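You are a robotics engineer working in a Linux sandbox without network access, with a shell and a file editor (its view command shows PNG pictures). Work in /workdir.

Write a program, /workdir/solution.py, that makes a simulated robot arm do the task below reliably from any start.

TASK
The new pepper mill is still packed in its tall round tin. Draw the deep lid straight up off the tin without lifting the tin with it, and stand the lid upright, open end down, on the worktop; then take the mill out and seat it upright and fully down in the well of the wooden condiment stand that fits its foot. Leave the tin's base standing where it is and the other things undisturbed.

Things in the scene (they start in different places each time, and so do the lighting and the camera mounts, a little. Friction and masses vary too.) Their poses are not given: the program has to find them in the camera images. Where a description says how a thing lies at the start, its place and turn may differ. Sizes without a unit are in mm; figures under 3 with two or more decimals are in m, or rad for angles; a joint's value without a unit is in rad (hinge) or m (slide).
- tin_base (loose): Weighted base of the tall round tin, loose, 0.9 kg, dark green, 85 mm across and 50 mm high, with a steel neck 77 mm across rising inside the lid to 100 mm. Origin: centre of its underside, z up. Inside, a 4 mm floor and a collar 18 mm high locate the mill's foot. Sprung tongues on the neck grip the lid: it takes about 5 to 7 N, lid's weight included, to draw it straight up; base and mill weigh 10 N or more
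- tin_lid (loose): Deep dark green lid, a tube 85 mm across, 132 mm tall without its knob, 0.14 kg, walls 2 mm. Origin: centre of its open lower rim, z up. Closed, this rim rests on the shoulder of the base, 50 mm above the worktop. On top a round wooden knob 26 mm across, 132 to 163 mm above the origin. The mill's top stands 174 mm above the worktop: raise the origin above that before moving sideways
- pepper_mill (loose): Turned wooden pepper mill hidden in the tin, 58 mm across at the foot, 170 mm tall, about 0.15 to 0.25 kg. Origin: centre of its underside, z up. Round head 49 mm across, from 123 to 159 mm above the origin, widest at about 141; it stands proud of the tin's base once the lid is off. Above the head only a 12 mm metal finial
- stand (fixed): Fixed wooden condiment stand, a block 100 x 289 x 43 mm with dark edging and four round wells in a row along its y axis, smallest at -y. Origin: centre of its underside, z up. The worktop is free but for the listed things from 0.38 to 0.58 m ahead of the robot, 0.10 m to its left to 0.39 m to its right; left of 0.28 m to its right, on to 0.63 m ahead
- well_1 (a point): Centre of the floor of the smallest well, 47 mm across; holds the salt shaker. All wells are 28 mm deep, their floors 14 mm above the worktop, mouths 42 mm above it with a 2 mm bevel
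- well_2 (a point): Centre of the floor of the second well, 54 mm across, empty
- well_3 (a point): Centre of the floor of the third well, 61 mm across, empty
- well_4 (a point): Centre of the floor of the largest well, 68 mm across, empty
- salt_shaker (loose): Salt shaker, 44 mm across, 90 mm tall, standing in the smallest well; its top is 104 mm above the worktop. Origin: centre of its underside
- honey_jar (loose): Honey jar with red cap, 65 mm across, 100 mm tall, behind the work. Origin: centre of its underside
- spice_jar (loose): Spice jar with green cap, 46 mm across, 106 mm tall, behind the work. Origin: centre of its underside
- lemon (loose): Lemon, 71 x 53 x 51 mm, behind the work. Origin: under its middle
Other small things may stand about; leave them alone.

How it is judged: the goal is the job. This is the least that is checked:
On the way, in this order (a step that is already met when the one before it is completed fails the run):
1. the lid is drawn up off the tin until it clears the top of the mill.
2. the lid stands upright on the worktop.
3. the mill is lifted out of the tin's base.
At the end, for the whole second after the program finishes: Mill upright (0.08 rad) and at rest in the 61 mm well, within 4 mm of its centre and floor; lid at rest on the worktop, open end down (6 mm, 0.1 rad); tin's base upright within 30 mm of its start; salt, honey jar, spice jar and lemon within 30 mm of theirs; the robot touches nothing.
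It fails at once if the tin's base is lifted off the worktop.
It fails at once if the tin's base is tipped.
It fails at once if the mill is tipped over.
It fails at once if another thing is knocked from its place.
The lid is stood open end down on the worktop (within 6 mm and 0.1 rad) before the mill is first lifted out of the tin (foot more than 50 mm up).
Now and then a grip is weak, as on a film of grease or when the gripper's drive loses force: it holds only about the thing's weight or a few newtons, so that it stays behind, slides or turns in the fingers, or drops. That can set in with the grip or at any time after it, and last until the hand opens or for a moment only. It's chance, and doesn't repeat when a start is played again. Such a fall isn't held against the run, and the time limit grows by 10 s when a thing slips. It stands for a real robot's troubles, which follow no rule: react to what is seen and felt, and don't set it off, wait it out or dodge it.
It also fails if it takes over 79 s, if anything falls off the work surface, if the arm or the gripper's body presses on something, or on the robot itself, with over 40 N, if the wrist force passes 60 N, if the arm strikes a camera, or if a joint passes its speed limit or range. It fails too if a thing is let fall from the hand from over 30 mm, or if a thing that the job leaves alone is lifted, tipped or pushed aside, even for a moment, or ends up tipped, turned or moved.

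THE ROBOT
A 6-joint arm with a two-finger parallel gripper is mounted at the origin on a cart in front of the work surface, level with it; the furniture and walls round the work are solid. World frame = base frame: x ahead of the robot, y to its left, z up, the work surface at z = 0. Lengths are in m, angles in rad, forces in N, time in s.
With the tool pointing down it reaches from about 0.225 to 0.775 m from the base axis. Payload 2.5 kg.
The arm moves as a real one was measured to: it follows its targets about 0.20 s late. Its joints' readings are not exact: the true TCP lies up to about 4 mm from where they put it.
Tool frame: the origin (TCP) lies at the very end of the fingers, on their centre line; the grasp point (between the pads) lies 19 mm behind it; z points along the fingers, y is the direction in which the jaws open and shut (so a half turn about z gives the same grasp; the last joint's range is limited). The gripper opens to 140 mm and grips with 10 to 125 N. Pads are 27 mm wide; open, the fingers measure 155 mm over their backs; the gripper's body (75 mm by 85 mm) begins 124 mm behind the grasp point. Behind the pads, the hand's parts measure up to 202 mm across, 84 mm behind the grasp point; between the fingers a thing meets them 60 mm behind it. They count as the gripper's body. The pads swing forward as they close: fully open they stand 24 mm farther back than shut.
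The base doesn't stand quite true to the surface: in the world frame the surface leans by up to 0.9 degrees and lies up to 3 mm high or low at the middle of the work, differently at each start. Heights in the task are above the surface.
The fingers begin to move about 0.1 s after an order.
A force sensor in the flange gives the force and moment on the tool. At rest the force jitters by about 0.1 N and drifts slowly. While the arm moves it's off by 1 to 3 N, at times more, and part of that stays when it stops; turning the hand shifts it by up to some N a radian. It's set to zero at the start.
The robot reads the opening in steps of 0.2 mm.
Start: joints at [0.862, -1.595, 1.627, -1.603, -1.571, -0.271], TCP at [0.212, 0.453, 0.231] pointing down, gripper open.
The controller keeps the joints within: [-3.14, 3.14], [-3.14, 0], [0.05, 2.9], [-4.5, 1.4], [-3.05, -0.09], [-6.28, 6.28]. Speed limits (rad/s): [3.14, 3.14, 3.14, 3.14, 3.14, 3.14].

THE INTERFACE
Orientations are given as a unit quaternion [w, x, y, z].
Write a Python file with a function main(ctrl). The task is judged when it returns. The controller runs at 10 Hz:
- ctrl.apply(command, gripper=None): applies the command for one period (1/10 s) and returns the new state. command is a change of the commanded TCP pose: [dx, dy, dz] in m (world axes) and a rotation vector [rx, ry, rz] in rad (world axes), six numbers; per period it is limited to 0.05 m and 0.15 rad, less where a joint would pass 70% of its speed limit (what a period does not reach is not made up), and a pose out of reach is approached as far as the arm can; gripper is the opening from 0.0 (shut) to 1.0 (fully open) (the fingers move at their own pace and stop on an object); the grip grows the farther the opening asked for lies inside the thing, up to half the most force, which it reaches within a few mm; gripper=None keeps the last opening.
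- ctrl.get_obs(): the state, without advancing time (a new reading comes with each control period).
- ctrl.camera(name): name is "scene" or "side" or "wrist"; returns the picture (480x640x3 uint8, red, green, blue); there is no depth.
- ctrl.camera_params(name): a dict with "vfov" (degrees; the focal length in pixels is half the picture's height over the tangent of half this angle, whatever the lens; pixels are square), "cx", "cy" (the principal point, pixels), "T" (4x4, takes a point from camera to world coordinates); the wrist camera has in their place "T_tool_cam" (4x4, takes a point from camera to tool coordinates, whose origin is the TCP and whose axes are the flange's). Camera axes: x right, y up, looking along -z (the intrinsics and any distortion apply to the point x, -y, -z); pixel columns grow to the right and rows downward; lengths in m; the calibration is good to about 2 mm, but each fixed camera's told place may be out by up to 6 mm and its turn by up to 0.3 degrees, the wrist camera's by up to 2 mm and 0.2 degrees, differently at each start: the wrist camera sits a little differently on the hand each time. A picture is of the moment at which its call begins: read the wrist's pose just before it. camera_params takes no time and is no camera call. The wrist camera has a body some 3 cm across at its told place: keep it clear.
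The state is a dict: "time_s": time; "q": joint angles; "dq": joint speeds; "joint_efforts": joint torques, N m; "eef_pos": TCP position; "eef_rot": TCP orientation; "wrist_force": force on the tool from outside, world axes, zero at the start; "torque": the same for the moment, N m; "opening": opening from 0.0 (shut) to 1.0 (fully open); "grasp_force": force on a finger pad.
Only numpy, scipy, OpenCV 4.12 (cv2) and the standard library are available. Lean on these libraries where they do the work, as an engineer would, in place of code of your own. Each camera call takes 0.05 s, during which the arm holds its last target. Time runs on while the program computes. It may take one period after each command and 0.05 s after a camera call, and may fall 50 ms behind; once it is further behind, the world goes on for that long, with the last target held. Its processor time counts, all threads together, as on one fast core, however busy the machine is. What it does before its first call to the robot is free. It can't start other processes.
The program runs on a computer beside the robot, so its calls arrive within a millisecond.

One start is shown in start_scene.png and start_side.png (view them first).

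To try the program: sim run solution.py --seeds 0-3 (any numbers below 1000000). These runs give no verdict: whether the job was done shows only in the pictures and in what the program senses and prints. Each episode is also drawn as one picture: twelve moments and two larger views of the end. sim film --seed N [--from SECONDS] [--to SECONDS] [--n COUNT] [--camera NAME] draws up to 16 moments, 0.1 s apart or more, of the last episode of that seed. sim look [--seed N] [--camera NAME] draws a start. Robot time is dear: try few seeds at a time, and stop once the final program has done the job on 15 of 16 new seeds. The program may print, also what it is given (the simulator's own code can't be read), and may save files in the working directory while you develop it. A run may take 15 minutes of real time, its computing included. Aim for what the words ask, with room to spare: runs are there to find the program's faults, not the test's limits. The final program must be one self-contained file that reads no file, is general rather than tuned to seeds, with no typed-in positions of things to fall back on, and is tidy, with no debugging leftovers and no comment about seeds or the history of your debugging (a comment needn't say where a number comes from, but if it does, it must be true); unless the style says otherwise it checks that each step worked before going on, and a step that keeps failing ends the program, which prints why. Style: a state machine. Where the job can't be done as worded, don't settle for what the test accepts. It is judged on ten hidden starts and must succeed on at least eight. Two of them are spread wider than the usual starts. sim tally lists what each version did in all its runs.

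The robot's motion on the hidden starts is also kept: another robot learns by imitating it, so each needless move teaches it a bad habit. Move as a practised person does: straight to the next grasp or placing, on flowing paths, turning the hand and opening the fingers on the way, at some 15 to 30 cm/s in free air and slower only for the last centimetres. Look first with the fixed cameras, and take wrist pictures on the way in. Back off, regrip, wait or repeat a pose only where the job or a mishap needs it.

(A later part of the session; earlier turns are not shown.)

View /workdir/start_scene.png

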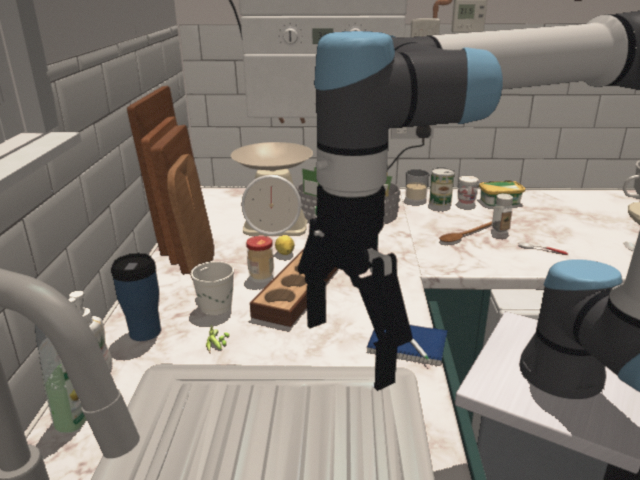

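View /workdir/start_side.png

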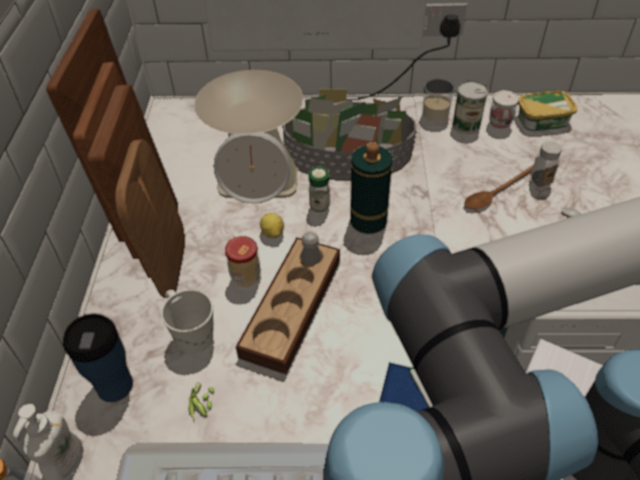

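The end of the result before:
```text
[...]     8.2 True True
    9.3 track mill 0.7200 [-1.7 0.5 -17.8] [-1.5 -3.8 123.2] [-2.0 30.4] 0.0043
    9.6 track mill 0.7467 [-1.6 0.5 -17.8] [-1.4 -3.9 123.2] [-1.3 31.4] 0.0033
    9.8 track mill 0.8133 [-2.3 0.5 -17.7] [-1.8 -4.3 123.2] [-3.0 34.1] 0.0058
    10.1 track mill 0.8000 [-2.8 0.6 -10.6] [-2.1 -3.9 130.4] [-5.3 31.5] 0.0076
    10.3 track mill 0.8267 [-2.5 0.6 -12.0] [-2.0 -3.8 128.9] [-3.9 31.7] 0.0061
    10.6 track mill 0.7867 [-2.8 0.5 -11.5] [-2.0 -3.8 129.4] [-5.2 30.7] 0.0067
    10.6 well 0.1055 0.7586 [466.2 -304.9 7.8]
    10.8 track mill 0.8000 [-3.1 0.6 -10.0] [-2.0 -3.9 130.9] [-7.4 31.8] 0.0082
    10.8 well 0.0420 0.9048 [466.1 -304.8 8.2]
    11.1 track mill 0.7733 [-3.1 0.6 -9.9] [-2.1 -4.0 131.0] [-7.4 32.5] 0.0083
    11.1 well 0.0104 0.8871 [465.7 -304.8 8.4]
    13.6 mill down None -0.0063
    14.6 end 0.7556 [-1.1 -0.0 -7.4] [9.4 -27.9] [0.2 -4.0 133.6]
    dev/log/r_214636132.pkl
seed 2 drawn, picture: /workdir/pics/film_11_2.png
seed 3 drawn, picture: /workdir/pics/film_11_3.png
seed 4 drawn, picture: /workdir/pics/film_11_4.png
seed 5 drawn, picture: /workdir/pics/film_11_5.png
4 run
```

```bash
cd /workdir/dev; grep -A22 "seed 3: ran" out.txt | grep track; python3 show.py 4622267 log 2.6 5 | cut -c1-140; python3 show.py 4622267 im 3 5.0 1
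```

View /workdir/dev/m.png

```text
    3.8 track lid 0.6522 [-0.9 0.2 -8.4] [6.3 -1.7 141.4] [-48.0 12.7] 0.0043
2.65 [509.9  25.4 185.1] [509.7  26.0 202.5] F [ 0.9 -1.8 -1.6] M [-0.7 -0.3 -0.2] gap 51.9 0
2.75 [509.8  25.4 184.4] [509.8  25.6 192.8] F [ 0.5 -2.0 -0.9] M [-0.5 -0.2 -0.2] gap 51.9 0
2.90 [509.8  25.4 184.4] [509.8  25.4 186.5] F [ 0.5 -2.1 -0.3] M [-0.3 -0.1 -0.2] gap 51.9 0
3.00 [509.8  25.4 184.4] [509.8  25.4 185.2] F [ 0.3 -2.1 -0.3] M [-0.3 -0.1 -0.2] gap 42.0 0
3.10 [509.8  25.4 184.4] [509.8  25.4 184.7] F [ 0.4 -2.2 -0.1] M [-0.4 -0.1 -0.2] gap 36.0 0
3.20 [509.8  25.4 184.4] [509.8  25.4 184.5] F [ 0.7 -1.9 -0.1] M [-0.4 -0.2 -0.2] gap 30.0 0
3.30 [509.8  25.4 184.4] [509.9  25.5 184.6] F [-0.2 -1.9  2.3] M [ 1.9  2.3 -0.2] gap 24.7 21
3.40 [509.8  25.4 184.4] [510.0  25.4 184.8] F [-0.8 -1.8  5.2] M [ 2.4  4.6 -0.1] gap 22.7 62
3.50 [509.8  25.4 188.9] [509.8  25.5 184.8] F [ 0.5 -1.6 -2.5] M [ 2.2 -0.8 -0.2] gap 24.9 19
3.60 [509.8  25.4 196.9] [509.7  25.5 186.7] F [ 0.1 -1.4 -1.7] M [ 1.8 -0.2 -0.1] gap 25.3 10
3.70 [509.8  25.4 205.9] [509.7  25.5 191.8] F [ 0.4 -1.6 -1.8] M [ 1.3 -0.2 -0.2] gap 25.3 9
3.85 [509.8  25.4 219.4] [509.9  25.5 201.9] F [ 0.1 -1.9 -1.7] M [ 0.5 -0.1 -0.2] gap 25.3 6
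3.95 [509.8  25.4 228.4] [509.9  25.4 210.5] F [ 0.7 -1.5 -1.4] M [ 0.6 -0.2 -0.1] gap 24.3 9
4.05 [509.8  25.4 238.0] [510.0  25.4 220.2] F [ 0.1 -2.2 -0.2] M [-0.4 -0.2 -0.1] gap 11.1 0
4.15 [510.0  25.4 220.2] [510.2  25.3 228.4] F [ 0.7 -2.1  1.1] M [-0.2 -0.1 -0.2] gap 10.9 0
4.25 [510.0  25.4 220.2] [510.2  25.3 226.5] F [ 0.5 -1.9 -0.4] M [-0.5 -0.1 -0.1] gap 10.9 0
4.35 [510.0  25.4 220.2] [510.0  25.4 222.9] F [ 0.0 -2.3 -0.6] M [-0.4 -0.2 -0.1] gap 10.9 0
4.60 [510.0  25.4 220.2] [510.0  25.4 220.4] F [ 0.3 -2.3  0.2] M [-0.4 -0.2 -0.3] gap 10.9 0
4.70 [510.0  25.4 220.2] [510.0  25.4 220.3] F [ 0.2 -1.8  0.4] M [-0.3 -0.1 -0.2] gap 10.9 0
4.95 [510.0  25.4 220.2] [510.0  25.4 220.2] F [-0.1 -1.9  0.3] M [-0.4 -0.1 -0.2] gap 10.9 0
```

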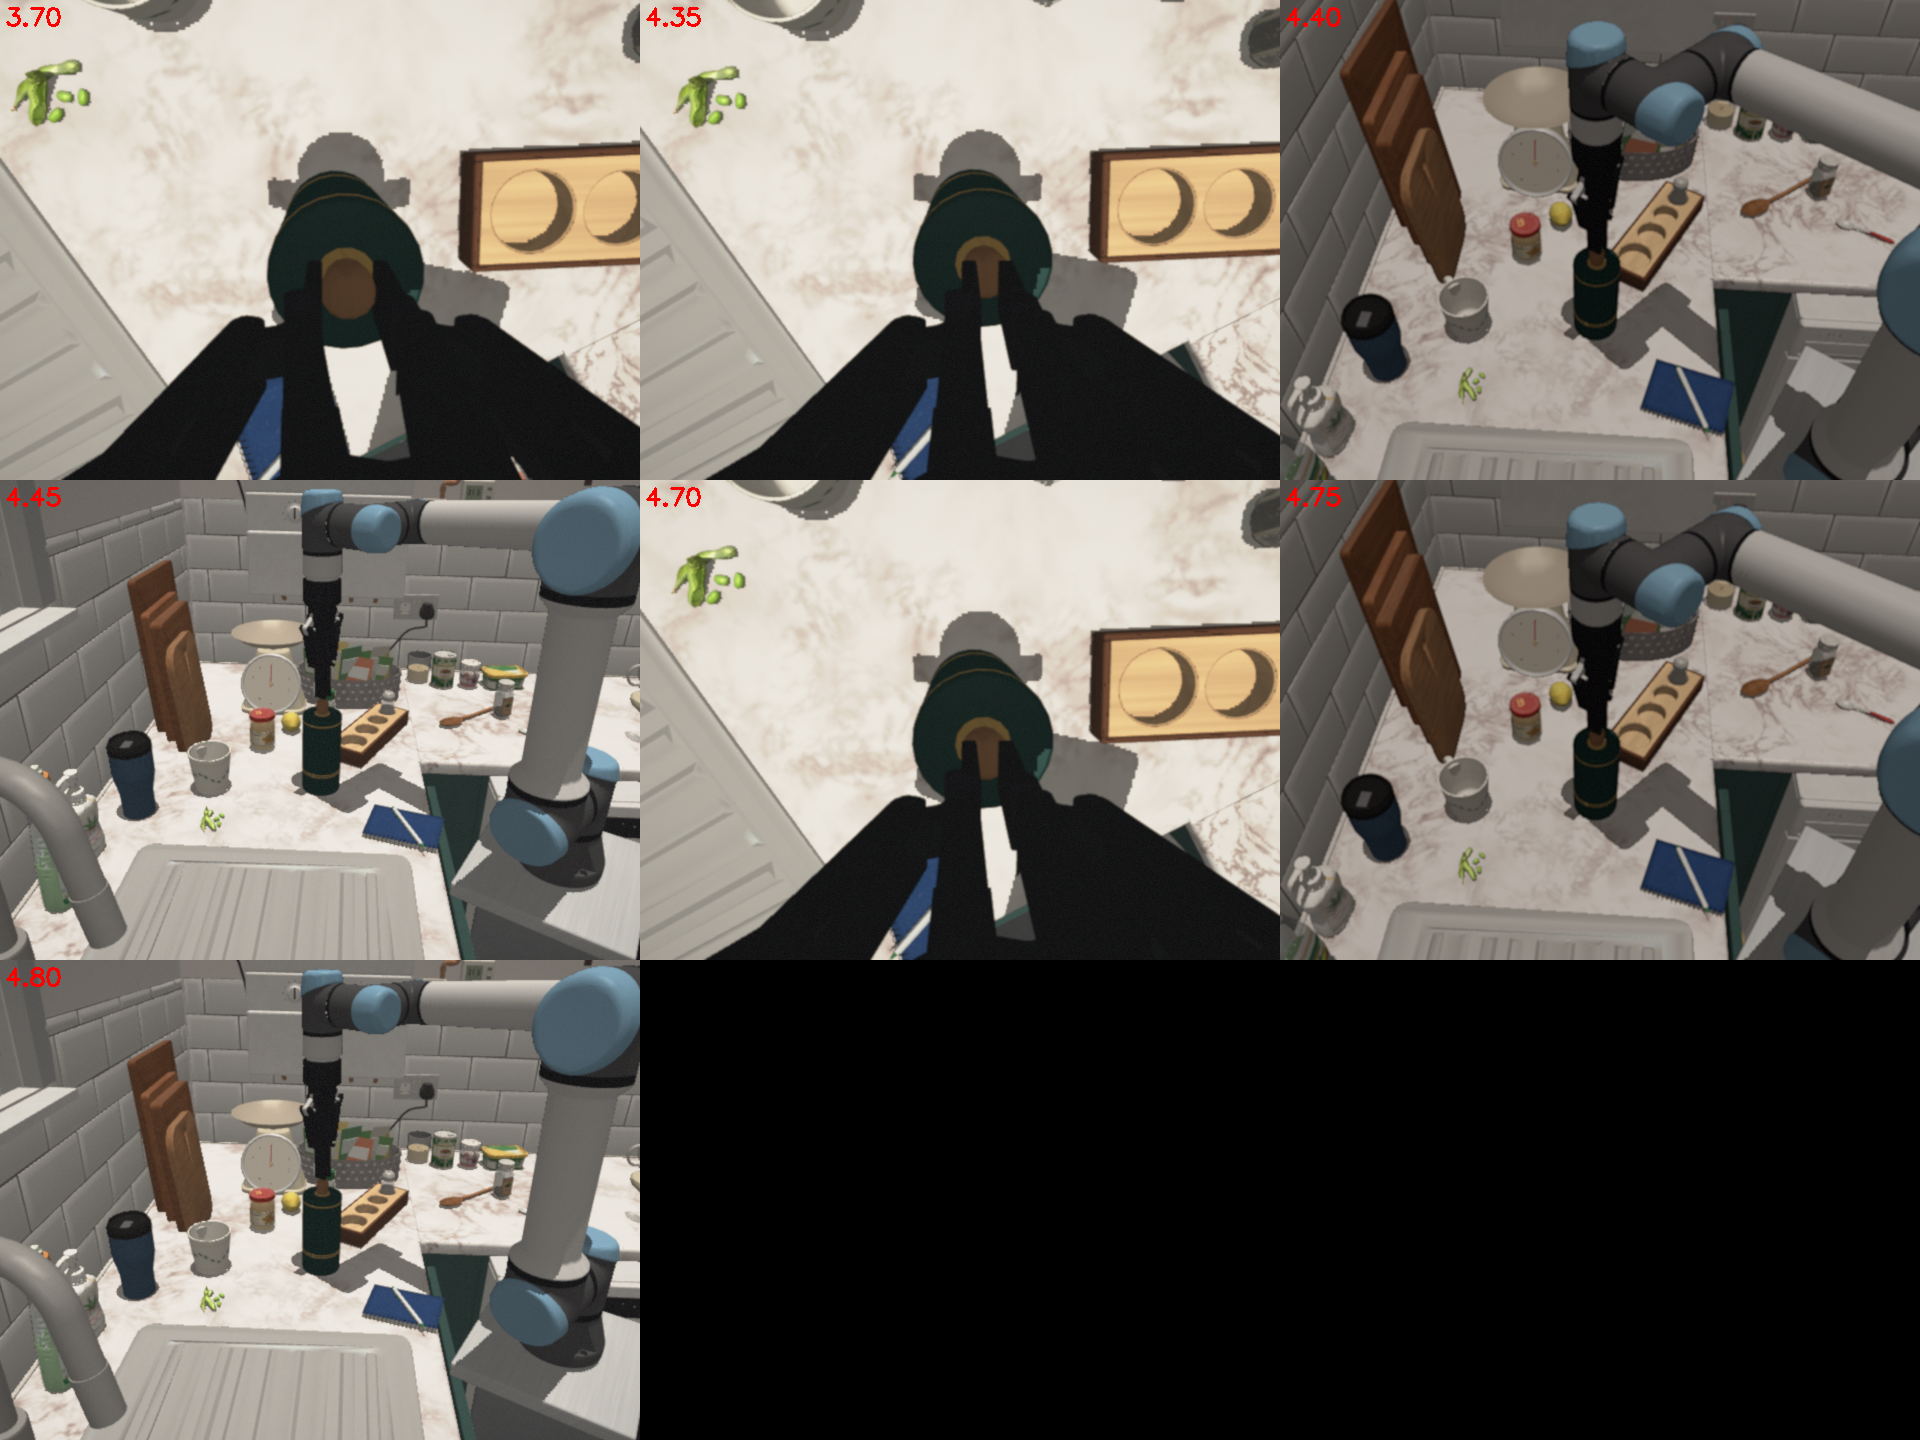

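```bash
cd /workdir/dev; cat > b_arm.py <<'E'


# ---------------------------------------------------------------- the arm

SPEED, DRAW_SPEED, CREEP = 0.28, 0.09, 0.016    # m/s: in free air, off the neck, into a contact
ACCELERATION, CORNERING = 0.8, 1.3              # m/s^2: along the path, across it
EASING = 5.0                                    # speed allowed per metre left before a contact
MAX_SHIFT, MAX_TURN = 0.048, 0.14               # per period, just inside what the controller accepts
CONTACT_FORCE, BUMP_FORCE, PULL_LIMIT, FIRM_GRIP = 3.5, 20.0, 9.0, 35.0  # N
STIFFNESS = 13e3                                # N/m, of the hand pressing down


class Failure(Exception):
    """The job cannot go on."""


def rounded(corners, cuts):
    """A densely sampled path through `corners`; each inner one is rounded over its (in, out) lengths."""
    t = np.linspace(0, 1, 25)[:, None]
    parts, last = [], corners[0]
    for a, b, c, (cut_in, cut_out) in zip(corners, corners[1:], corners[2:], cuts):
        enter = b + unit(a - b) * min(cut_in, np.linalg.norm(last - b))
        leave = b + unit(c - b) * min(cut_out, np.linalg.norm(c - b))
        parts += [last + t * (enter - last), (1 - t) ** 2 * enter + 2 * t * (1 - t) * b + t ** 2 * leave]
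        last = leave
    return np.vstack([part[:-1] for part in parts] + [last + t * (corners[-1] - last)])


def arch(start, goal, height, rise, drop):
    """Straight up, over at `height` and straight down; the bends take `rise` and `drop` of the height."""
    run, height = min(apart(start, goal) / 2, 0.07), max(height, start[2], goal[2])
    return rounded([start, np.r_[start[:2], height], np.r_[goal[:2], height], goal], [(rise, run), (run, drop)])


def timetable(path, limits, end_speed):
    """The time at each point of a path taken from rest, within the speed and acceleration limits."""
    steps = np.diff(path, axis=0)
    lengths = np.linalg.norm(steps, axis=1)
    real = np.flatnonzero(lengths > 1e-6)
    bends = np.linalg.norm(np.diff(unit(steps[real]), axis=0), axis=1) + 1e-9
    spans = np.maximum((lengths[real[1:]] + lengths[real[:-1]]) / 2, 0.001)
    squared = np.broadcast_to(limits, len(path)) ** 2.0
    squared[real[1:]] = np.minimum(squared[real[1:]], CORNERING * spans / bends)
    squared[0], squared[-1] = 0, end_speed ** 2
    gain = 2 * ACCELERATION * np.r_[0, np.cumsum(lengths)]
    squared = np.minimum(gain + np.minimum.accumulate(squared - gain),
                         np.minimum.accumulate((squared + gain)[::-1])[::-1] - gain)
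    speeds = np.sqrt(np.maximum(squared, 1e-6))
    return np.r_[0, np.cumsum(2 * lengths / (speeds[1:] + speeds[:-1]) + 1e-9)]


class Arm:
    """Keeps the commanded pose, takes pictures and moves along timed paths."""

    def __init__(self, ctrl):
        self.ctrl, self.obs = ctrl, ctrl.get_obs()
        self.target = self.pose
        self.mount = ctrl.camera_params("wrist")["T_tool_cam"]
        self.zero = self.obs["wrist_force"]
        self.clock = 0.0

    @property
    def pose(self):
        """The measured pose of the hand, which lags behind `target`."""
        return frame(self.obs["eef_pos"], Rotation.from_quat(np.roll(self.obs["eef_rot"], -1)).as_rotvec())

    @property
    def aim(self):
        return self.target[:3, 3].copy()

    @property
    def gap(self):
        return self.obs["opening"] * JAW_SPAN

    @property
    def force(self):
        return self.obs["wrist_force"] - self.zero

    def tare(self):
        self.zero = self.obs["wrist_force"]

    def step(self, target=None, gap=None):
        target = self.target if target is None else target
        shift, turn = target[:3, 3] - self.aim, turn_between(self.target, target)
        excess = max(1.0, np.linalg.norm(shift) / MAX_SHIFT, np.linalg.norm(turn) / MAX_TURN)
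        shift, turn = shift / excess, turn / excess
        self.obs = self.ctrl.apply(np.r_[shift, turn], None if gap is None else gap / JAW_SPAN)
        self.target, self.clock = moved_to(self.target, self.aim + shift, turn), self.obs["time_s"]

    def nudge(self, shift, gap=None):
        self.step(frame(shift) @ self.target, gap)

    def halt(self, gap=None):
        """Stop where the hand is, dropping what it still lags behind its target."""
        here = self.pose
        for _ in range(3):
            self.step(here, gap)

    def look(self, name):
        params = self.ctrl.camera_params(name)
        view = View(self.ctrl.camera(name), params, self.pose @ self.mount if name == "wrist" else params["T"])
        self.clock += CAMERA_TIME
        return view

    def look_past_fingers(self):
        view = self.look("wrist")
        inner, tip = self.gap / 2 - 0.001, 0.002 - PAD_SWING * (self.gap / JAW_SPAN) ** 2
        finger = np.array([[x, inner + y, tip + z] for x in (-0.016, 0.016)
                           for y, z in ((0, 0), (0.012, 0), (-0.004, -0.10), (0.050, -0.06), (0.060, -0.13))])
        for side in (-1, 1):
            view.hide(place(self.pose, finger * [1, side, 1]))
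        return view

    def calibrate_wrist_camera(self):
        """Correct the camera's told place by where it sees the fully open fingertips."""
        view = View(self.ctrl.camera("wrist"), self.ctrl.camera_params("wrist"), self.mount)
        seen, match = fit(view, view.darkness, fingertip_outline, frame(),
                          leeway(0.003, 0.003, spin=0.004), (12, 4, 2))
        if match > 0.6:
            self.mount = np.linalg.inv(seen) @ self.mount

    def glide(self, route, gap=None, limit=None, end_speed=0.0, turning=(0.0, 0.85)):
        """Follow a route, yielding the distance left after each period.

        `route()` gives the path and the final pose; it is asked every period, so that new
        measurements bend the path smoothly. `gap(distance left)` is the opening to order and
        `limit(path)` the speed allowed. The hand turns between the `turning` shares of the time.
        """
        path, goal = route()
        start, (begin, end) = self.target, turning
        turn = turn_between(start, goal)
        travelled = np.r_[0, np.cumsum(np.linalg.norm(np.diff(path, axis=0), axis=1))]
        limits = limit(path) if limit else SPEED
        if end_speed:
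            limits = np.minimum(limits, end_speed + EASING * (travelled[-1] - travelled))
        times = timetable(path, limits, end_speed)
        times *= max(1.0, np.linalg.norm(turn) / (TURN_RATE * (end - begin) * times[-1]))
        elapsed = 0.0
        self.clock = began = max(self.clock, self.ctrl.get_obs()["time_s"])
        while elapsed < times[-1]:
            elapsed = min(self.clock - began, elapsed + CAMERA_TIME) + PERIOD
            new_path, goal = route()
            blend = 0.5 if elapsed < times[-1] else 1.0
            path = path + blend * (new_path - path)
            turn = turn + blend * (turn_between(start, goal) - turn)
            share = np.clip((elapsed / times[-1] - begin) / (end - begin), 0, 1)
            left = travelled[-1] - np.interp(elapsed, times, travelled)
            point = [np.interp(elapsed, times, axis) for axis in path.T]
            self.step(moved_to(start, point, turn * share ** 2 * (3 - 2 * share)), gap(left) if gap else None)
            yield left

    def move(self, goal, **options):
        """Go straight to a pose."""
        path = rounded([self.aim, goal[:3, 3]], [])
        for _ in self.glide(lambda: (path, goal), **options):
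            pass

    def grip(self, width):
        """Close gently while the arm comes to rest, giving way if the fingertips press down."""
        for margin in (0.010, 0.004, -0.002, -0.015, -0.015):
            self.nudge(np.clip((self.force[2] - 8) / STIFFNESS, 0, 0.002) * UP, width + margin)

    def holds(self, width):
        return width - 0.008 < self.gap < width + 0.005

    def release(self, gap):
        for _ in range(2):
            self.step(gap=gap)

    def ease_off(self):
        self.step(moved_to(self.target, np.r_[self.aim[:2], self.obs["eef_pos"][2] + 0.0007]))

    def press_down(self, floor, width):
        """Lower what is held until it is pushed back, is lost or reaches `floor`; return the push, if any."""
        readings = [self.force]
        while self.aim[2] > floor and self.holds(width):
            self.nudge(-CREEP * PERIOD * UP)
            felt = self.force - np.median(readings[-8:], axis=0)
            if felt[2] > CONTACT_FORCE or self.force[2] > 2 * CONTACT_FORCE:
                self.ease_off()
                return felt
            readings.append(self.force)
        return None
E
cat > c_job.py <<'E'


# ---------------------------------------------------------------- the job

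HAND_DOWN = frame(rotvec=np.pi * X)  # jaws along the work, wrist camera on the side away from the robot
LOOKOUT_HEIGHT = 0.32
SLIDE = 0.004                        # a smaller movement in the fingers is taken for measuring noise
SKEW = 0.06                          # likewise for a lean, rad
MAX_VISITS = 5


class Thing:
    """The lid or the mill: how to see and grip it, where it is, and how it sits in the hand.

    The pads take it at `pivot` up its axis, where it is `width` across, and reach `overlap` past that.
    """

    def __init__(self, name, outline, plane, width, pivot, overlap, top, radius):
        self.name, self.outline, self.plane = name, outline, plane
        self.width, self.pivot, self.overlap, self.top, self.radius = width, pivot, overlap, top, radius
        self.open_gap = width + 0.026
        self.pose = None       # in the world
        self.hold = None       # in the hand
        self.gripped_at = None  # its pivot in the hand, as first gripped
        self.slid = 0.0
        self.tracked = True

    def fit(self, view, guess, spread, reaches, outline=None):
        return fit(view, getattr(view, self.plane), outline or self.outline, guess, spread, reaches, self.pivot)

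    def hull(self):
        return place(self.pose, np.vstack([self.radius * RING + z * UP for z in (0, self.pivot)]))

    def grasp(self):
        return moved_to(HAND_DOWN, on_axis(self.pose, self.pivot) - self.overlap * UP)

    def hand_for(self, origin):
        """The hand's pose that stands the held thing upright at `origin`."""
        hand = HAND_DOWN
        if tilt(hand @ self.hold) > SKEW:
            hand = frame(rotvec=turn_onto((hand @ self.hold)[:3, 2], UP)) @ hand
        return frame(origin - place(hand, self.hold[:3, 3])) @ hand


class Job:
    """The state machine. Each state does one step, checks it, and returns the next state."""

    def __init__(self, ctrl):
        self.arm = Arm(ctrl)
        self.lid = Thing("lid", lid_outline, "darkness", 2 * KNOB_R, 0.150, 0.009, KNOB_TOP, TIN_R)
        self.mill = Thing("mill", mill_outline, "warmth", 2 * HEAD_R, HEAD_Z, 0.019, MILL_H, FOOT_R)
        self.thing = self.lid  # the one being handled
        self.tin = self.stand = self.spot = self.picked_at = None
        self.side_views, self.wrist_views = [], []
        self.well_seen = False
        self.well_offset = np.zeros(3)

    # ---- what is known of the scene

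    def surface(self, point):
        """The worktop under a point, from the height and lean of the tin standing on it."""
        base, normal = self.tin[:3, 3], self.tin[:3, 2]
        return np.r_[point[:2], base[2] - (point - base)[:2] @ normal[:2] / normal[2]]

    @property
    def well(self):
        return place(self.stand, WELL_Y * Y + WELL_FLOOR * UP)

    def over_tin(self, pose):
        return apart(pose[:3, 3], self.tin[:3, 3]) < 0.025

    def seated(self, pose):
        return apart(pose[:3, 3], self.well) < 0.005 and pose[2, 3] < self.well[2] + 0.006 and tilt(pose) < 0.08

    def measure_stand(self, view):
        guess = moved_to(self.stand, self.surface(self.stand[:3, 3]), turn_onto(self.stand[:3, 2], self.tin[:3, 2]))
        return fit(view, view.colours[0], stand_outline, guess, leeway(0.02, 0.002, 0.001, 0.1),
                   (6, 2) if self.well_seen else (16, 5, 2), STAND_H)

    def measure_well(self, view):
        pose, match = self.measure_stand(view)
        if match > 0.72:
            self.stand, self.well_seen = pose, True
        DBG("well", match, self.well)

    def choose_spot(self):
        """The nearest place for the lid that keeps clear of everything, and of the mill's way if it can."""
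        free = np.zeros(GRID.shape[:2], bool)
        for low, high in FREE_AREAS:
            free |= np.all((GRID[..., :2] >= low) & (GRID[..., :2] <= high), axis=-1)
        room = np.min([room_from_groceries(view) for view in self.side_views], axis=0)
        tin = self.tin[:3, 3]
        margins = [(distance_transform_edt(free) * CELL - TIN_R - CELL, 0.005),  # what there is, what is wanted
                   (off_stand(GRID, self.stand) - TIN_R - 0.012, 0.020),
                   (room - TIN_R - 0.015, 0.020),
                   (np.minimum(apart(GRID, tin), apart(GRID, self.well)) - HAND_ROOM, 0.025)]
        cost = apart(GRID, tin) + 8 * np.maximum(0.105 - off_line(GRID, tin, self.well), 0)
        for margin, wanted in margins:
            cost += np.where(margin < 0, np.inf, 6 * np.maximum(wanted - margin, 0))
        spot, score = best_cell(-cost)
        if np.isinf(score):
            raise Failure("there is no free place for the lid")
        return self.surface(spot)

    def track(self):
        """Measure how the thing sits in the hand; return the picture with the thing masked out."""
        thing, view, hand = self.thing, self.arm.look_past_fingers(), self.arm.pose
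        pose, match = thing.fit(view, hand @ thing.hold, leeway(1e-4, 0.01, 0.03), (14, 5, 2))
        thing.tracked = match > 0.45
        if thing.tracked:
            hold = np.linalg.inv(hand) @ pose
            thing.slid = on_axis(hold, thing.pivot)[2] - thing.gripped_at[2]
            pivot = thing.gripped_at + (thing.slid * UP if abs(thing.slid) > SLIDE else 0)
            thing.hold = frame(pivot - on_axis(hold, thing.pivot)) @ hold
        thing.pose = hand @ thing.hold
        DBG("track", thing.name, match, thing.hold[:3, 3], thing.hold[:2, 2], thing.slid)
        view.hide(thing.hull())
        return view

    def mishap(self, left):
        """While carrying: the state that deals with what has gone wrong, if anything has."""
        arm, thing = self.arm, self.thing
        if not arm.holds(thing.width):
            print(f"The {thing.name} slipped out of the fingers.")
            return self.look_again
        weak = arm.obs["grasp_force"] < FIRM_GRIP or thing.slid > SLIDE
        if weak and apart(arm.aim, self.picked_at) < 0.008 and left > 0.05:
            print(f"The grip on the {thing.name} is weak; setting it back.")
            return self.put_back
        if np.linalg.norm(arm.force) > BUMP_FORCE:
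            arm.halt()
            if left > 0.03:
                raise Failure(f"the {thing.name} struck something on the way")
            return self.set_lid if thing is self.lid else self.seat_mill
        return None

    # ---- the lid

    def locate(self):
        self.arm.calibrate_wrist_camera()
        self.side_views.append(self.arm.look("side"))
        self.lid.pose, score = search_lid(self.side_views[0], BASE_H)
        DBG("tin", self.lid.pose[:3, 3], score, self.arm.mount[:3, 3])
        return self.reach_tin if score > 0.65 else self.survey

    def survey(self):
        """The tin is not yet found: look again from above the work."""
        self.arm.move(moved_to(HAND_DOWN, np.r_[np.mean(FREE_AREAS[0], axis=0), LOOKOUT_HEIGHT]))
        self.arm.step()
        views = [self.arm.look("wrist"), self.arm.look("side")]
        self.lid.pose, score = max((search_lid(view, BASE_H) for view in views), key=itemgetter(1))
        if score < 0.55:
            raise Failure("the tin is not to be seen")
        return self.reach_tin

    def reach_tin(self):
        arm, lid, start = self.arm, self.lid, self.arm.aim
        seen = sure = False

        def route():
            goal = lid.grasp()
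            return rounded([start, goal[:3, 3] + 0.115 * UP, goal[:3, 3]], [(0.13, 0.075)]), goal

        steps = arm.glide(route, lambda left: 0.070 if left > 0.03 else lid.open_gap, end_speed=0.04)
        for count, left in enumerate(steps):
            arm.tare()
            if 0.02 < left < 0.24 and count % 2:
                self.wrist_views.append(arm.look_past_fingers())
                pose, match = lid.fit(self.wrist_views[-1], lid.pose,
                                      leeway(0.002, 0.0005, 0.003) if sure else leeway(0.02, 0.005, 0.01),
                                      (6, 2) if sure else (24, 8, 3, 2), tin_outline)
                DBG("lid", left, match, on_axis(pose, lid.pivot), pose[:2, 2])
                if match > 0.6:
                    lid.pose, seen, sure = pose, True, sure or (match > 0.85 and left < 0.17)
            if left < 0.06 and not seen:
                arm.halt()
                return self.survey
        self.tin = lid.pose @ frame(-BASE_H * UP)
        self.mill.pose = self.tin @ frame(TIN_FLOOR * UP)
        return self.plan

    def plan(self):
        """Find the stand and a place for the lid while the arm settles at the knob."""
        self.side_views.append(self.arm.look("side"))
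        self.stand, score = search_stand(self.side_views + self.wrist_views[:2])
        DBG("stand", self.stand[:3, 3], self.stand[1, :2], score)
        if score < 0.6:
            raise Failure("the stand is not to be seen")
        self.arm.step(gap=self.lid.width + 0.016)
        pose, match = max(map(self.measure_stand, self.wrist_views[:2]), key=itemgetter(1))
        if match > 0.6:
            self.stand = pose
        self.spot = self.choose_spot()
        DBG("well", self.well, match, "spot", self.spot)
        return self.grip

    def grip(self):
        arm, thing = self.arm, self.thing
        arm.grip(thing.width)
        if not arm.holds(thing.width):
            print(f"The fingers closed to {arm.gap * 1000:.0f} mm, not on the {thing.name}.")
            return self.look_again
        pose, match = thing.fit(arm.look_past_fingers(), thing.pose, leeway(0.003, 1e-4, 0.003), (10, 4, 2))
        thing.hold = np.linalg.inv(arm.pose) @ (pose if match > 0.45 else thing.pose)
        thing.gripped_at, thing.slid, thing.tracked = on_axis(thing.hold, thing.pivot), 0.0, True
        DBG("gripped", match, thing.gripped_at)
        self.picked_at = arm.aim
        return self.carry_lid if thing is self.lid else self.carry_mill

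    def carry_lid(self):
        arm, lid, start = self.arm, self.lid, self.arm.aim
        neck_top, mill_top = self.tin[2, 3] + NECK_H, self.mill.pose[2, 3] + MILL_H

        def route():
            goal = lid.hand_for(self.spot + (0.004 if lid.tracked else 0.020) * UP)
            return arch(start, goal[:3, 3], mill_top + 0.035 + lid.hold[2, 3], 0.025, 0.09), goal

        def on_neck(hand):
            return (hand[..., 2] - lid.hold[2, 3] < neck_top + 0.005) & (apart(hand, self.tin[:3, 3]) < 0.025)

        steps = arm.glide(route, limit=lambda path: np.where(on_neck(path), DRAW_SPEED, SPEED),
                          end_speed=CREEP, turning=(0.55, 0.9))
        for count, left in enumerate(steps):
            if on_neck(arm.obs["eef_pos"]) and -arm.force[2] > PULL_LIMIT:
                print("The lid binds on the neck; letting go.")
                return self.look_again
            if count % 3 == 2 and left > 0.004:
                self.track()
            if state := self.mishap(left):
                return state
        return self.set_lid

    def set_lid(self):
        arm, lid = self.arm, self.lid
        felt = arm.press_down(lid.hand_for(self.spot)[2, 3] - 0.008, lid.width)
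        DBG("lid down", felt, arm.obs["eef_pos"][2] - lid.hand_for(self.spot)[2, 3])
        if not arm.holds(lid.width):
            return self.look_again
        lid.pose = frame(self.surface(place(arm.pose, lid.hold[:3, 3])))
        arm.release(self.mill.open_gap)
        self.thing = self.mill
        return self.reach_mill

    # ---- the mill

    def reach_mill(self):
        """Go over to the mill, making sure on the way that the lid stands."""
        arm, mill, lid, start = self.arm, self.mill, self.lid, self.arm.aim
        guess, seen, stands = mill.pose, False, apart(start, lid.pose[:3, 3]) > 0.02

        def route():
            goal = mill.grasp()
            return arch(start, goal[:3, 3], guess[2, 3] + MILL_H + 0.032, 0.030, 0.045), goal

        for count, left in enumerate(arm.glide(route, lambda left: mill.open_gap, end_speed=0.04)):
            if left > 0.02:
                arm.tare()
            if not stands and arm.obs["eef_pos"][2] > start[2] + 0.012:
                pose, match = lid.fit(arm.look_past_fingers(), lid.pose, leeway(0.005, 0.003, 0.02), (12, 4, 2))
                DBG("lid stands", match, pose[:3, 3], pose[:2, 2])
                if match < 0.5 or tilt(pose) > 0.08:
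                    print("The lid is not standing where it was set down.")
                    self.thing = lid
                    return self.look_again
                lid.pose, stands = pose, True
            elif 0.004 < left < 0.07 and (count % 2 or not seen):
                pose, match = mill.fit(arm.look_past_fingers(), guess, leeway(0.005, 3e-4, 0.005), (16, 5, 2),
                                       mill_top_outline)
                DBG("mill", left, match, on_axis(pose, HEAD_Z), on_axis(guess, HEAD_Z))
                if match > 0.5:
                    mill.pose, seen = pose, True
        return self.grip if seen else self.look_again

    def carry_mill(self):
        arm, mill, start = self.arm, self.mill, self.arm.aim
        clear = self.tin[2, 3] + SALT_TOP + 0.004
        if off_line(self.lid.pose[:3, 3], start, self.well) < TIN_R + FOOT_R + 0.015:
            clear = self.lid.pose[2, 3] + KNOB_TOP + 0.004
        self.well_offset[:] = 0

        def route():
            goal = mill.hand_for(self.well + (WELL_DEPTH + (0.004 if mill.tracked else 0.020)) * UP)
            return arch(start, goal[:3, 3], clear + 0.025 + mill.hold[2, 3], 0.025, 0.06), goal

        for count, left in enumerate(arm.glide(route, end_speed=CREEP, turning=(0.4, 0.85))):
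            if count % 2 and count > 1 and left > 0.002:
                view = self.track()
                if apart(arm.obs["eef_pos"], self.well) < 0.10:
                    self.measure_well(view)
            if state := self.mishap(left):
                return state
        return self.seat_mill if self.well_seen else self.line_up

    def line_up(self):
        """Hold the mill just over the well, measure both afresh and bring them in line."""
        arm, mill = self.arm, self.mill
        arm.move(mill.hand_for(self.well + (WELL_DEPTH + 0.010) * UP))
        arm.step()
        view, self.well_seen = self.track(), False
        self.measure_well(view)
        if not self.well_seen:
            self.stand = search_stand([view] + self.side_views)[0]
            self.measure_well(view)
        if not self.well_seen:
            raise Failure("the well cannot be made out")
        arm.move(mill.hand_for(self.well + self.well_offset + (WELL_DEPTH + 0.006) * UP), end_speed=CREEP)
        return self.seat_mill

    def seat_mill(self):
        arm, mill = self.arm, self.mill
        felt = arm.press_down(mill.hand_for(self.well)[2, 3] - 0.008, mill.width)
        DBG("mill down", felt, arm.obs["eef_pos"][2] - mill.hand_for(self.well)[2, 3])
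        if not arm.holds(mill.width):
            return self.look_again
        mill.pose = arm.pose @ mill.hold
        if mill.pose[2, 3] > self.well[2] + 0.006:
            self.track()
        if mill.pose[2, 3] > self.well[2] + 0.006:
            print("The mill's foot caught on the well's mouth.")
            self.well_offset += 0.001 * unit(felt * [1, 1, 0])
            return self.line_up
        arm.release(mill.open_gap)
        return self.withdraw

    def withdraw(self):
        arm, mill = self.arm, self.mill
        height = max(arm.aim[2], self.well[2] + MILL_H + 0.025)
        arm.move(moved_to(arm.target, np.r_[arm.aim[:2], height]), gap=lambda left: mill.open_gap)
        pose, match = mill.fit(arm.look_past_fingers(), frame(self.well), leeway(0.005, 3e-4, 0.02), (12, 4, 2))
        DBG("end", match, pose[:3, 3] - self.well, pose[:2, 2])
        if match < 0.45 or not self.seated(pose):
            print("The mill does not look seated.")
            return self.look_again
        print("Done: the lid stands on the worktop and the mill is seated in its well.")
        return None

    # ---- after a mishap

    def put_back(self):
        """Lower a weakly held thing to where it was lifted from, so as to grip it afresh."""
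        arm, thing = self.arm, self.thing
        arm.step(moved_to(arm.target, np.r_[self.picked_at[:2], arm.obs["eef_pos"][2]]))
        if arm.holds(thing.width):
            self.track()
        rest = self.picked_at[2] + max(thing.slid, 0)
        catch = (NECK_H - BASE_H if thing is self.lid else COLLAR_H) if self.over_tin(thing.pose) else 0
        if arm.aim[2] > rest + catch + 0.012 and arm.holds(thing.width):
            arm.move(moved_to(arm.target, np.r_[arm.aim[:2], rest + catch + 0.010]), end_speed=CREEP)
        arm.press_down(rest + (catch if thing is self.lid else 0) - 0.003, thing.width)
        return self.look_again

    def look_again(self):
        """Open the hand and look for the thing standing in the places where it is likely to be."""
        arm, thing = self.arm, self.thing
        last = place(arm.pose, thing.hold[:3, 3]) if thing.hold is not None else thing.pose[:3, 3]
        arm.halt(gap=0.085)
        view = arm.look_past_fingers()
        if thing is self.lid:
            origins = [on_axis(self.tin, z) for z in np.arange(BASE_H, NECK_H + 0.01, 0.0125)]
        else:
            origins = [on_axis(self.tin, TIN_FLOOR), self.well, np.r_[last[:2], self.well[2] + WELL_DEPTH]]
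        guesses = [frame(origin) for origin in origins + [self.surface(last)] if apart(origin, last) < 0.04]
        return self.resume(view, guesses) or self.search

    def search(self):
        """The thing is not at hand: rise, let it come to rest, and seek it all over the work."""
        arm, thing = self.arm, self.thing
        arm.move(moved_to(HAND_DOWN, np.r_[arm.aim[:2], max(arm.aim[2], LOOKOUT_HEIGHT)]))
        arm.halt()
        for c in ("wrist", "side", "scene"): arm.look(c)
        raise Failure(f"the {thing.name} has fallen")

    def resume(self, view, guesses):
        """If the thing stands near one of the guesses, note its pose and return the state to go on with."""
        thing = self.thing
        outline = lid_outline if thing is self.lid else mill_top_outline
        height = 0.004 if thing is self.lid else 3e-4
        fits = [thing.fit(view, guess, leeway(0.01, height, 0.02), (20, 6, 2), outline) for guess in guesses]
        for pose, match in fits: DBG("again", match, pose[:3, 3], on_axis(pose, thing.pivot), pose[:2, 2])
        pose, match = max(fits, key=itemgetter(1))
        if match < 0.55 or tilt(pose) > 0.25:
            return None
        thing.pose = pose
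        if thing is self.mill:
            return self.withdraw if self.seated(pose) else self.reach_again
        origin = pose[:3, 3]
        if (origin[2] < self.surface(origin)[2] + 0.006 and tilt(pose) < 0.08
                and min(apart(origin, self.tin[:3, 3]), apart(origin, self.well)) > HAND_ROOM):
            self.thing = self.mill
            return self.reach_mill
        return self.reach_again

    def reach_again(self):
        arm, thing, start = self.arm, self.thing, self.arm.aim
        goal = thing.grasp()
        height = self.tin[2, 3] + MILL_H + 0.045 if apart(start, goal[:3, 3]) > 0.012 else 0
        path = arch(start, goal[:3, 3], height, 0.025, 0.025)
        for left in arm.glide(lambda: (path, goal), lambda left: thing.open_gap, end_speed=0.04):
            if left > 0.01:
                arm.tare()
        return self.grip


def main(ctrl):
    job = Job(ctrl)
    state, visits = job.locate, Counter()
    try:
        while state:
            visits[state, job.thing] += 1
            if visits[state, job.thing] > MAX_VISITS:
                raise Failure(f"step '{state.__name__}' keeps failing with the {job.thing.name}")
            DBG("STATE", state.__name__)
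            state = state()
    except Failure as failure:
        print(f"Stopped: {failure}.")
E
python3 - <<'E'
from ed import sub
sub('a_vision.py',
('from functools import cached_property\n','from collections import Counter\nfrom functools import cached_property\nfrom operator import itemgetter\n'),
('TIN_R, BASE_H, NECK_H, TIN_FLOOR = 0.0425, 0.050, 0.100, 0.004','TIN_R, BASE_H, NECK_H, TIN_FLOOR, COLLAR_H = 0.0425, 0.050, 0.100, 0.004, 0.018'),
('WELL_FLOOR, WELL_DEPTH, SALT_R, SALT_TOP = 0.014, 0.028, 0.022, 0.104','WELL_FLOOR, WELL_DEPTH, SALT_TOP = 0.014, 0.028, 0.104'),
('PERIOD, JAW_SPAN, PAD_SWING, PAD_HALF = 0.1, 0.140, 0.024, 0.013','PERIOD, CAMERA_TIME = 0.1, 0.05\nJAW_SPAN, PAD_SWING, PAD_HALF = 0.140, 0.024, 0.013\nHAND_ROOM = 0.110  # the least distance from a place where the hand works to the standing lid'),
('def place(','''def moved_to(pose, origin, rotvec=(0, 0, 0)):
    """The pose at another origin, turned by `rotvec` in world axes."""
    result = frame(rotvec=rotvec) @ pose
    result[:3, 3] = origin
    return result


def turn_between(a, b):
    """The rotation vector, in world axes, that takes pose a's axes to pose b's."""
    return Rotation.from_matrix(b[:3, :3] @ a[:3, :3].T).as_rotvec()


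def turn_onto(a, b):
    """The least rotation vector that takes direction a to direction b."""
    return Rotation.align_vectors(b, a)[0].as_rotvec()


def place('''),
('def fit(view','''def leeway(across, along, lean=1e-4, spin=1e-4):
    """How far a guessed pose may be out: across and along the thing's axis, and in its turn."""
    return np.array([across, across, along, lean, lean, spin])


def fit(view'''),
('''    `spread` is how far the guess may be out: a shift and a turn, in the thing's own axes, about
    the point `pivot` up its axis.''','''    `spread` is the guess's leeway at the point `pivot` up the thing's axis.
   '''),
('spread, change = np.array(spread), np.zeros(6)','change = np.zeros(6)'),
('key=lambda pair: pair[1]','key=itemgetter(1)'),
)
sub('b_arm.py',('EASING = 5.0  ','TURN_RATE = 0.8                                 # rad/s, on average over a turn\nEASING = 5.0  '))
E
sh go.sh 6-9; grep -v "track lid\|STATE" out.txt
```

```text
seed 6: ran (27.1 s)
  peaks (forces smoothed over 0.04 s; joint_speed as a share of its limit): {'wrist_N': 25.81, 'joint_speed': 0.25}
  printed:
    0.1 tin [470.0 -230.0 50.0] 0.8870 [69.9 -12.9 -221.1]
    2.5 lid 0.1850 1.0000 [467.9 -224.9 200.2] [5.4 -2.6]
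    2.8 lid 0.1150 1.0000 [467.5 -224.2 200.7] [5.7 -1.5]
    3.0 lid 0.0482 1.0000 [467.0 -223.8 200.7] [5.8 -2.4]
    3.5 stand [455.0 40.0 0.0] [0.0 1000.0] 0.9468
    3.6 well [456.2 62.4 14.3] 0.8478 spot [580.0 -150.0 0.2]
    4.2 gripped 0.6304 [-0.2 0.1 -8.6]
    7.4 lid down [-3659.4 904.3 18719.2] -0.0004
    8.1 lid stands 0.9565 [580.6 -150.2 1.4] [5.0 -3.5]
    8.6 mill 0.0514 0.6842 [466.1 -227.5 145.7] [466.7 -223.6 145.7]
    8.8 mill 0.0213 0.6452 [466.8 -226.9 145.7] [466.7 -223.6 145.7]
    9.6 gripped 0.4267 [-0.4 -0.1 -18.2]
    10.1 track mill 0.7333 [-2.3 -2.9 122.8] [13.7 19.7] -0.0021
    10.3 track mill 0.6400 [-2.0 -2.7 122.8] [11.5 18.8] -0.0017
    10.6 track mill 0.7867 [-2.2 -2.9 122.8] [13.1 20.0] -0.0019
    10.8 track mill 0.7067 [-2.2 -2.7 122.8] [13.3 18.5] -0.0016
    11.1 track mill 0.7600 [-2.2 -3.2 122.8] [13.1 22.0] -0.0016
    11.3 track mill 0.7703 [-0.5 5.4 117.8] [1.3 -39.1] -0.0049
    11.3 well 0.8824 [456.0 62.2 14.7]
    11.6 track mill 0.7973 [-0.6 5.4 117.7] [1.5 -39.1] -0.0051
    11.6 well 0.8769 [456.1 61.8 14.8]
    11.8 track mill 0.7838 [-0.5 5.6 117.7] [0.9 -40.4] -0.0050
    11.8 well 0.9016 [456.0 61.6 15.0]
    13.8 mill down [-1946.3 -260.8 18900.6] 0.0081
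    13.8 track mill 0.7973 [-3.1 5.6 117.5] [19.1 -40.6] -0.0052
    The mill's foot caught on the well's mouth.
    14.4 track mill 0.7973 [-0.5 5.5 117.7] [0.8 -39.7] -0.0050
    14.4 well 0.9167 [455.9 61.5 15.0]
    16.6 mill down [-1090.3 63.5 13670.9] 0.0082
    16.6 track mill 0.7838 [-2.0 5.4 117.8] [11.8 -38.9] -0.0049
    The mill's foot caught on the well's mouth.
    17.2 track mill 0.7838 [-0.4 5.5 117.7] [0.3 -39.7] -0.0050
    17.2 well 0.9000 [456.0 61.4 15.0]
    19.4 mill down [-25.0 383.0 11684.6] 0.0081
    19.4 track mill 0.7838 [-1.2 5.3 117.6] [5.5 -38.4] -0.0051
    The mill's foot caught on the well's mouth.
    20.0 track mill 0.7838 [-0.5 5.6 117.7] [1.1 -40.1] -0.0051
    20.0 well 0.9016 [456.0 61.6 15.2]
    22.2 mill down [-158.1 118.1 9904.0] 0.0081
    22.2 track mill 0.7838 [-1.0 5.7 117.5] [4.4 -41.0] -0.0052
    The mill's foot caught on the well's mouth.
    22.8 track mill 0.7838 [-0.4 5.6 117.7] [0.2 -40.5] -0.0050
    22.8 well 0.9016 [456.0 61.5 15.3]
    25.0 mill down [700.6 89.1 6469.8] 0.0081
    25.1 track mill 0.7838 [-0.2 5.8 117.5] [-1.0 -41.8] -0.0052
    The mill's foot caught on the well's mouth.
    25.6 track mill 0.7838 [-0.5 5.6 117.6] [0.8 -40.3] -0.0051
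    25.6 well 0.9180 [456.0 61.5 15.4]
    Stopped: step 'seat_mill' keeps failing with the mill.
    dev/log/r_214959611.pkl
seed 7: ran (17.05 s)
  peaks (forces smoothed over 0.04 s; joint_speed as a share of its limit): {'wrist_N': 26.29, 'joint_speed': 0.24}
  printed:
    0.1 tin [740.0 335.0 50.0] 0.5465 [69.9 -11.7 -222.0]
    3.4 lid 0.1909 1.0000 [449.0 -30.5 197.8] [-9.2 -12.0]
    3.6 lid 0.1301 0.9808 [448.9 -30.9 198.0] [-10.4 -14.0]
    3.9 lid 0.0601 1.0000 [449.1 -31.2 198.0] [-11.0 -13.9]
    4.3 stand [475.0 -300.0 0.0] [-104.5 994.5] 0.9118
    4.4 well [479.1 -285.5 8.2] 0.9239 spot [580.0 -70.0 -1.1]
    5.0 gripped 0.6304 [0.3 0.1 -8.5]
    8.2 lid down [-3574.0 -323.6 20679.9] -0.0001
    8.8 lid stands 0.9559 [580.7 -70.0 0.7] [-11.2 -12.7]
    9.4 mill 0.0487 0.8871 [453.3 -31.8 143.1] [449.7 -30.5 143.0]
    9.6 mill 0.0196 0.8871 [453.4 -31.8 143.1] [449.7 -30.5 143.0]
    10.3 gripped 0.6053 [0.1 0.0 -17.8]
    10.8 track mill 0.4800 [-0.9 -2.5 123.2] [6.8 18.0] 0.0004
    11.0 track mill 0.7067 [-1.5 -2.4 123.2] [10.9 17.0] -0.0024
    11.2 track mill 0.6667 [-1.6 -2.3 123.2] [12.1 16.7] -0.0020
    11.5 track mill 0.6400 [-1.7 -2.8 123.2] [12.7 20.1] -0.0016
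    11.8 track mill 0.5526 [-1.6 -1.9 123.2] [11.7 13.4] -0.0021
    12.0 track mill 0.5733 [-1.7 -2.0 123.2] [12.7 14.7] -0.0025
    12.0 well 0.9077 [478.4 -285.3 9.7]
    12.2 track mill 0.6000 [-1.8 -2.4 123.2] [13.5 16.9] -0.0025
    12.2 well 0.8730 [478.1 -285.2 9.8]
    12.5 track mill 0.6267 [-1.8 -2.2 123.2] [13.0 15.8] -0.0026
    12.5 well 0.8833 [477.9 -285.3 10.1]
    14.9 mill down [149.3 734.9 10591.7] -0.0004
    15.8 end 0.5556 [-0.8 -0.3 0.0] [20.1 -12.5]
    Done: the lid stands on the worktop and the mill is seated in its well.
    dev/log/r_214915910.pkl
seed 8: stopped at 7.23 s: the force at the wrist passed 60 N (7.23 s)
  peaks (forces smoothed over 0.04 s; joint_speed as a share of its limit): {'wrist_N': 61.87, 'joint_speed': 0.28}
  printed:
    0.1 tin [495.0 -285.0 50.0] 0.7789 [70.2 -11.9 -222.1]
    2.8 lid 0.1901 1.0000 [496.6 -274.2 197.1] [-1.2 6.2]
    3.0 lid 0.1201 1.0000 [496.1 -273.9 196.3] [-2.6 4.1]
    3.2 lid 0.0527 1.0000 [495.5 -272.9 196.1] [-2.4 3.5]
    3.7 stand [605.0 -85.0 0.0] [104.5 994.5] 0.9349
    3.8 well [611.2 -62.2 11.1] 0.9601 spot [440.0 -150.0 -4.4]
    4.3 gripped 0.6304 [-0.3 -0.1 -8.7]
    dev/log/r_214889501.pkl
seed 9: ran (41.45 s, 0.05 s of it while the program computed)
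  peaks (forces smoothed over 0.04 s; joint_speed as a share of its limit): {'wrist_N': 27.08, 'joint_speed': 0.24}
  printed:
    0.1 tin [460.0 75.0 50.0] 0.7777 [69.7 -13.3 -222.5]
    1.6 lid 0.1867 0.9851 [461.1 64.6 197.4] [3.3 5.0]
    1.8 lid 0.1167 0.9868 [461.1 64.6 197.0] [2.0 4.6]
    2.0 lid 0.0513 0.9296 [460.7 65.1 196.9] [2.1 4.0]
    2.5 stand [515.0 -255.0 0.0] [104.5 994.5] 0.8910
    2.6 well [512.8 -234.1 14.0] 0.0000 spot [580.0 0.0 -3.1]
    3.1 gripped 0.6140 [-0.7 -0.1 -8.6]
    The grip on the lid is weak; setting it back.
    4.0 again 0.5263 [461.9 65.8 59.5] [458.2 64.7 209.4] [-25.0 -7.3]
    4.0 again 0.6034 [461.9 65.4 60.9] [459.0 65.2 210.8] [-19.8 -0.7]
    4.0 again 0.5862 [462.1 65.3 61.5] [459.2 65.3 211.4] [-19.6 0.5]
    4.0 again 0.5862 [462.3 65.2 62.4] [459.6 65.6 212.4] [-18.5 2.7]
    4.0 again 0.2264 [461.7 65.9 91.7] [459.1 65.3 241.7] [-17.8 -3.6]
    4.0 again 0.5205 [459.3 65.2 -2.3] [460.0 65.4 147.7] [4.2 0.9]
    4.8 gripped 0.6140 [-0.1 0.0 -9.0]
    7.8 lid down [-2279.5 1963.1 14878.1] 0.0025
    8.4 lid stands 1.0000 [580.6 0.3 -1.0] [0.8 3.0]
    8.8 mill 0.0695 0.6346 [453.7 67.0 141.9] [460.5 64.9 141.9]
    9.1 mill 0.0190 0.6129 [454.7 66.4 141.9] [460.5 64.9 141.9]
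    9.8 gripped 0.5600 [-0.0 0.3 -17.8]
    10.3 track mill 0.8133 [2.8 1.4 123.2] [-20.4 -7.3] 0.0030
    10.6 track mill 0.8000 [3.0 1.3 123.2] [-21.5 -7.1] 0.0024
    10.8 track mill 0.7600 [2.8 1.4 123.2] [-20.3 -7.1] 0.0021
    11.1 track mill 0.7333 [2.7 1.3 123.2] [-19.2 -6.7] 0.0014
    11.3 track mill 0.7067 [2.7 1.4 123.2] [-19.0 -7.5] 0.0014
    11.6 track mill 0.6933 [2.5 1.3 123.2] [-18.1 -6.7] 0.0016
    11.6 well 0.7067 [512.8 -234.1 14.0]
    11.8 track mill 0.6000 [2.5 1.6 123.2] [-18.0 -8.9] 0.0014
    11.8 well 0.7867 [517.2 -250.9 8.5]
    12.1 track mill 0.6000 [2.4 1.7 123.2] [-17.2 -9.3] 0.0014
    12.1 well 0.7647 [516.8 -250.9 11.9]
    14.6 mill down [-1851.6 3725.2 21853.8] 0.0006
    15.4 end 0.5444 [6.3 1.6 0.2] [-49.6 3.1]
    The mill does not look seated.
    15.8 again 0.8065 [523.3 -249.0 12.0] [516.3 -248.8 152.9] [-49.5 1.7]
    15.8 again 0.2581 [527.7 -246.7 39.9] [526.6 -247.0 180.9] [-7.2 -2.2]
    15.8 again 0.6129 [512.5 -249.8 -2.0] [511.7 -249.6 139.0] [-5.9 1.3]
    16.9 gripped 0.5067 [-0.7 0.2 -17.9]
    17.4 track mill 0.6400 [1.2 2.1 123.0] [-13.1 -13.0] -0.0032
    17.4 well 0.8065 [516.4 -250.7 13.6]
    17.6 track mill 0.6267 [1.0 2.1 123.0] [-12.0 -13.0] -0.0035
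    17.6 well 0.8182 [516.7 -250.6 13.4]
    17.9 track mill 0.6667 [1.1 1.9 123.0] [-12.6 -12.1] -0.0034
    17.9 well 0.8000 [516.9 -250.4 12.1]
    18.1 track mill 0.6000 [1.1 2.1 123.0] [-12.5 -13.1] -0.0035
    18.1 well 0.8088 [516.7 -250.5 11.5]
    18.4 track mill 0.6800 [1.3 1.8 123.0] [-13.6 -11.2] -0.0034
    18.4 well 0.8000 [516.6 -250.6 12.2]
    20.8 mill down [-559.0 1396.4 10437.0] -0.0003
    21.6 end 0.4111 [-2.4 1.2 0.0] [-0.2 3.5]
    The mill does not look seated.
    21.9 again 0.8065 [522.7 -248.8 12.3] [515.7 -248.7 153.2] [-49.8 0.5]
    21.9 again 0.2742 [527.3 -246.0 40.2] [526.0 -246.2 181.2] [-9.4 -1.4]
    21.9 again 0.6452 [511.4 -249.9 -2.0] [510.8 -249.7 139.0] [-4.3 1.8]
    23.1 gripped 0.5067 [-0.5 0.2 -18.0]
    23.6 track mill 0.6933 [1.3 1.9 123.0] [-13.1 -11.7] -0.0032
    23.6 well 0.8065 [516.4 -250.6 13.6]
    23.8 track mill 0.6267 [1.1 2.0 123.0] [-11.4 -12.6] -0.0036
    23.8 well 0.8182 [516.7 -250.6 13.5]
    24.1 track mill 0.6400 [1.1 1.9 123.0] [-11.8 -11.8] -0.0034
    24.1 well 0.8286 [516.9 -250.5 12.1]
    24.3 track mill 0.6267 [1.1 1.9 123.0] [-11.9 -11.8] -0.0036
    24.3 well 0.8088 [516.8 -250.5 11.6]
    24.6 track mill 0.6400 [0.9 3.1 123.0] [-10.0 -20.6] -0.0021
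    24.6 well 0.8000 [516.6 -250.5 12.2]
    26.9 mill down [-2269.1 393.8 8206.3] 0.0010
    27.7 end 0.4222 [-1.7 0.1 0.0] [-5.1 14.0]
    The mill does not look seated.
    28.1 again 0.8065 [522.9 -248.4 12.3] [515.8 -248.1 153.2] [-50.1 2.5]
    28.1 again 0.2903 [527.4 -246.6 40.2] [526.3 -246.4 181.2] [-7.8 1.5]
    28.1 again 0.6129 [511.6 -249.3 -2.0] [510.9 -249.1 139.0] [-4.8 1.4]
    29.2 gripped 0.5067 [-0.7 0.1 -18.0]
    29.6 track mill 0.6800 [1.1 2.3 123.0] [-12.9 -15.5] -0.0033
    29.6 well 0.8065 [516.4 -250.7 13.6]
    29.9 track mill 0.6133 [0.9 2.3 123.0] [-11.5 -15.2] -0.0036
    29.9 well 0.8333 [516.7 -250.6 13.4]
    30.1 track mill 0.6400 [1.0 2.2 123.0] [-11.8 -15.1] -0.0035
    30.1 well 0.8143 [516.8 -250.6 12.0]
    30.4 track mill 0.6400 [0.9 2.3 123.0] [-11.3 -15.2] -0.0036
    30.4 well 0.8088 [516.8 -250.5 11.6]
    30.6 track mill 0.7067 [1.2 2.2 123.0] [-13.6 -14.9] -0.0036
    30.6 well 0.8000 [516.6 -250.5 12.2]
    33.0 mill down [-1149.1 1748.0 13891.6] -0.0001
    33.9 end 0.6000 [3.9 3.5 0.1] [-37.2 -6.6]
    The mill does not look seated.
    34.2 again 0.8065 [523.0 -248.5 12.4] [515.8 -248.1 153.2] [-51.4 3.0]
    34.2 again 0.2903 [527.5 -246.5 40.2] [526.3 -246.6 181.2] [-8.1 -0.4]
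    34.2 again 0.6452 [511.8 -249.2 -2.0] [510.9 -249.0 139.0] [-6.7 1.5]
    35.4 gripped 0.5333 [-0.6 0.2 -18.0]
    35.9 track mill 0.6800 [1.4 5.0 122.9] [-14.0 -34.2] -0.0013
    35.9 well 0.7903 [516.4 -250.6 13.6]
    36.1 track mill 0.5733 [1.2 5.4 122.9] [-13.1 -37.0] -0.0011
    36.1 well 0.8182 [516.7 -250.5 13.5]
    36.4 track mill 0.6533 [1.2 5.4 122.9] [-13.1 -37.1] -0.0013
    36.4 well 0.8143 [516.9 -250.5 11.9]
    36.6 track mill 0.5867 [1.1 5.5 122.9] [-12.2 -37.8] -0.0012
    36.6 well 0.8235 [516.8 -250.5 11.6]
    36.9 track mill 0.6667 [1.4 5.2 122.9] [-13.9 -35.4] -0.0011
    36.9 well 0.7846 [516.6 -250.6 12.2]
    39.2 mill down [-785.1 -143.1 11316.1] -0.0007
    40.1 end 0.5444 [-2.3 -0.5 0.0] [-7.0 26.1]
    Done: the lid stands on the worktop and the mill is seated in its well.
    dev/log/r_215057262.pkl
seed 6 drawn, picture: /workdir/pics/film_15_6.png
seed 7 drawn, picture: /workdir/pics/film_15_7.png
seed 8 drawn, picture: /workdir/pics/film_15_8.png
seed 9 drawn, picture: /workdir/pics/film_15_9.png
4 run
```

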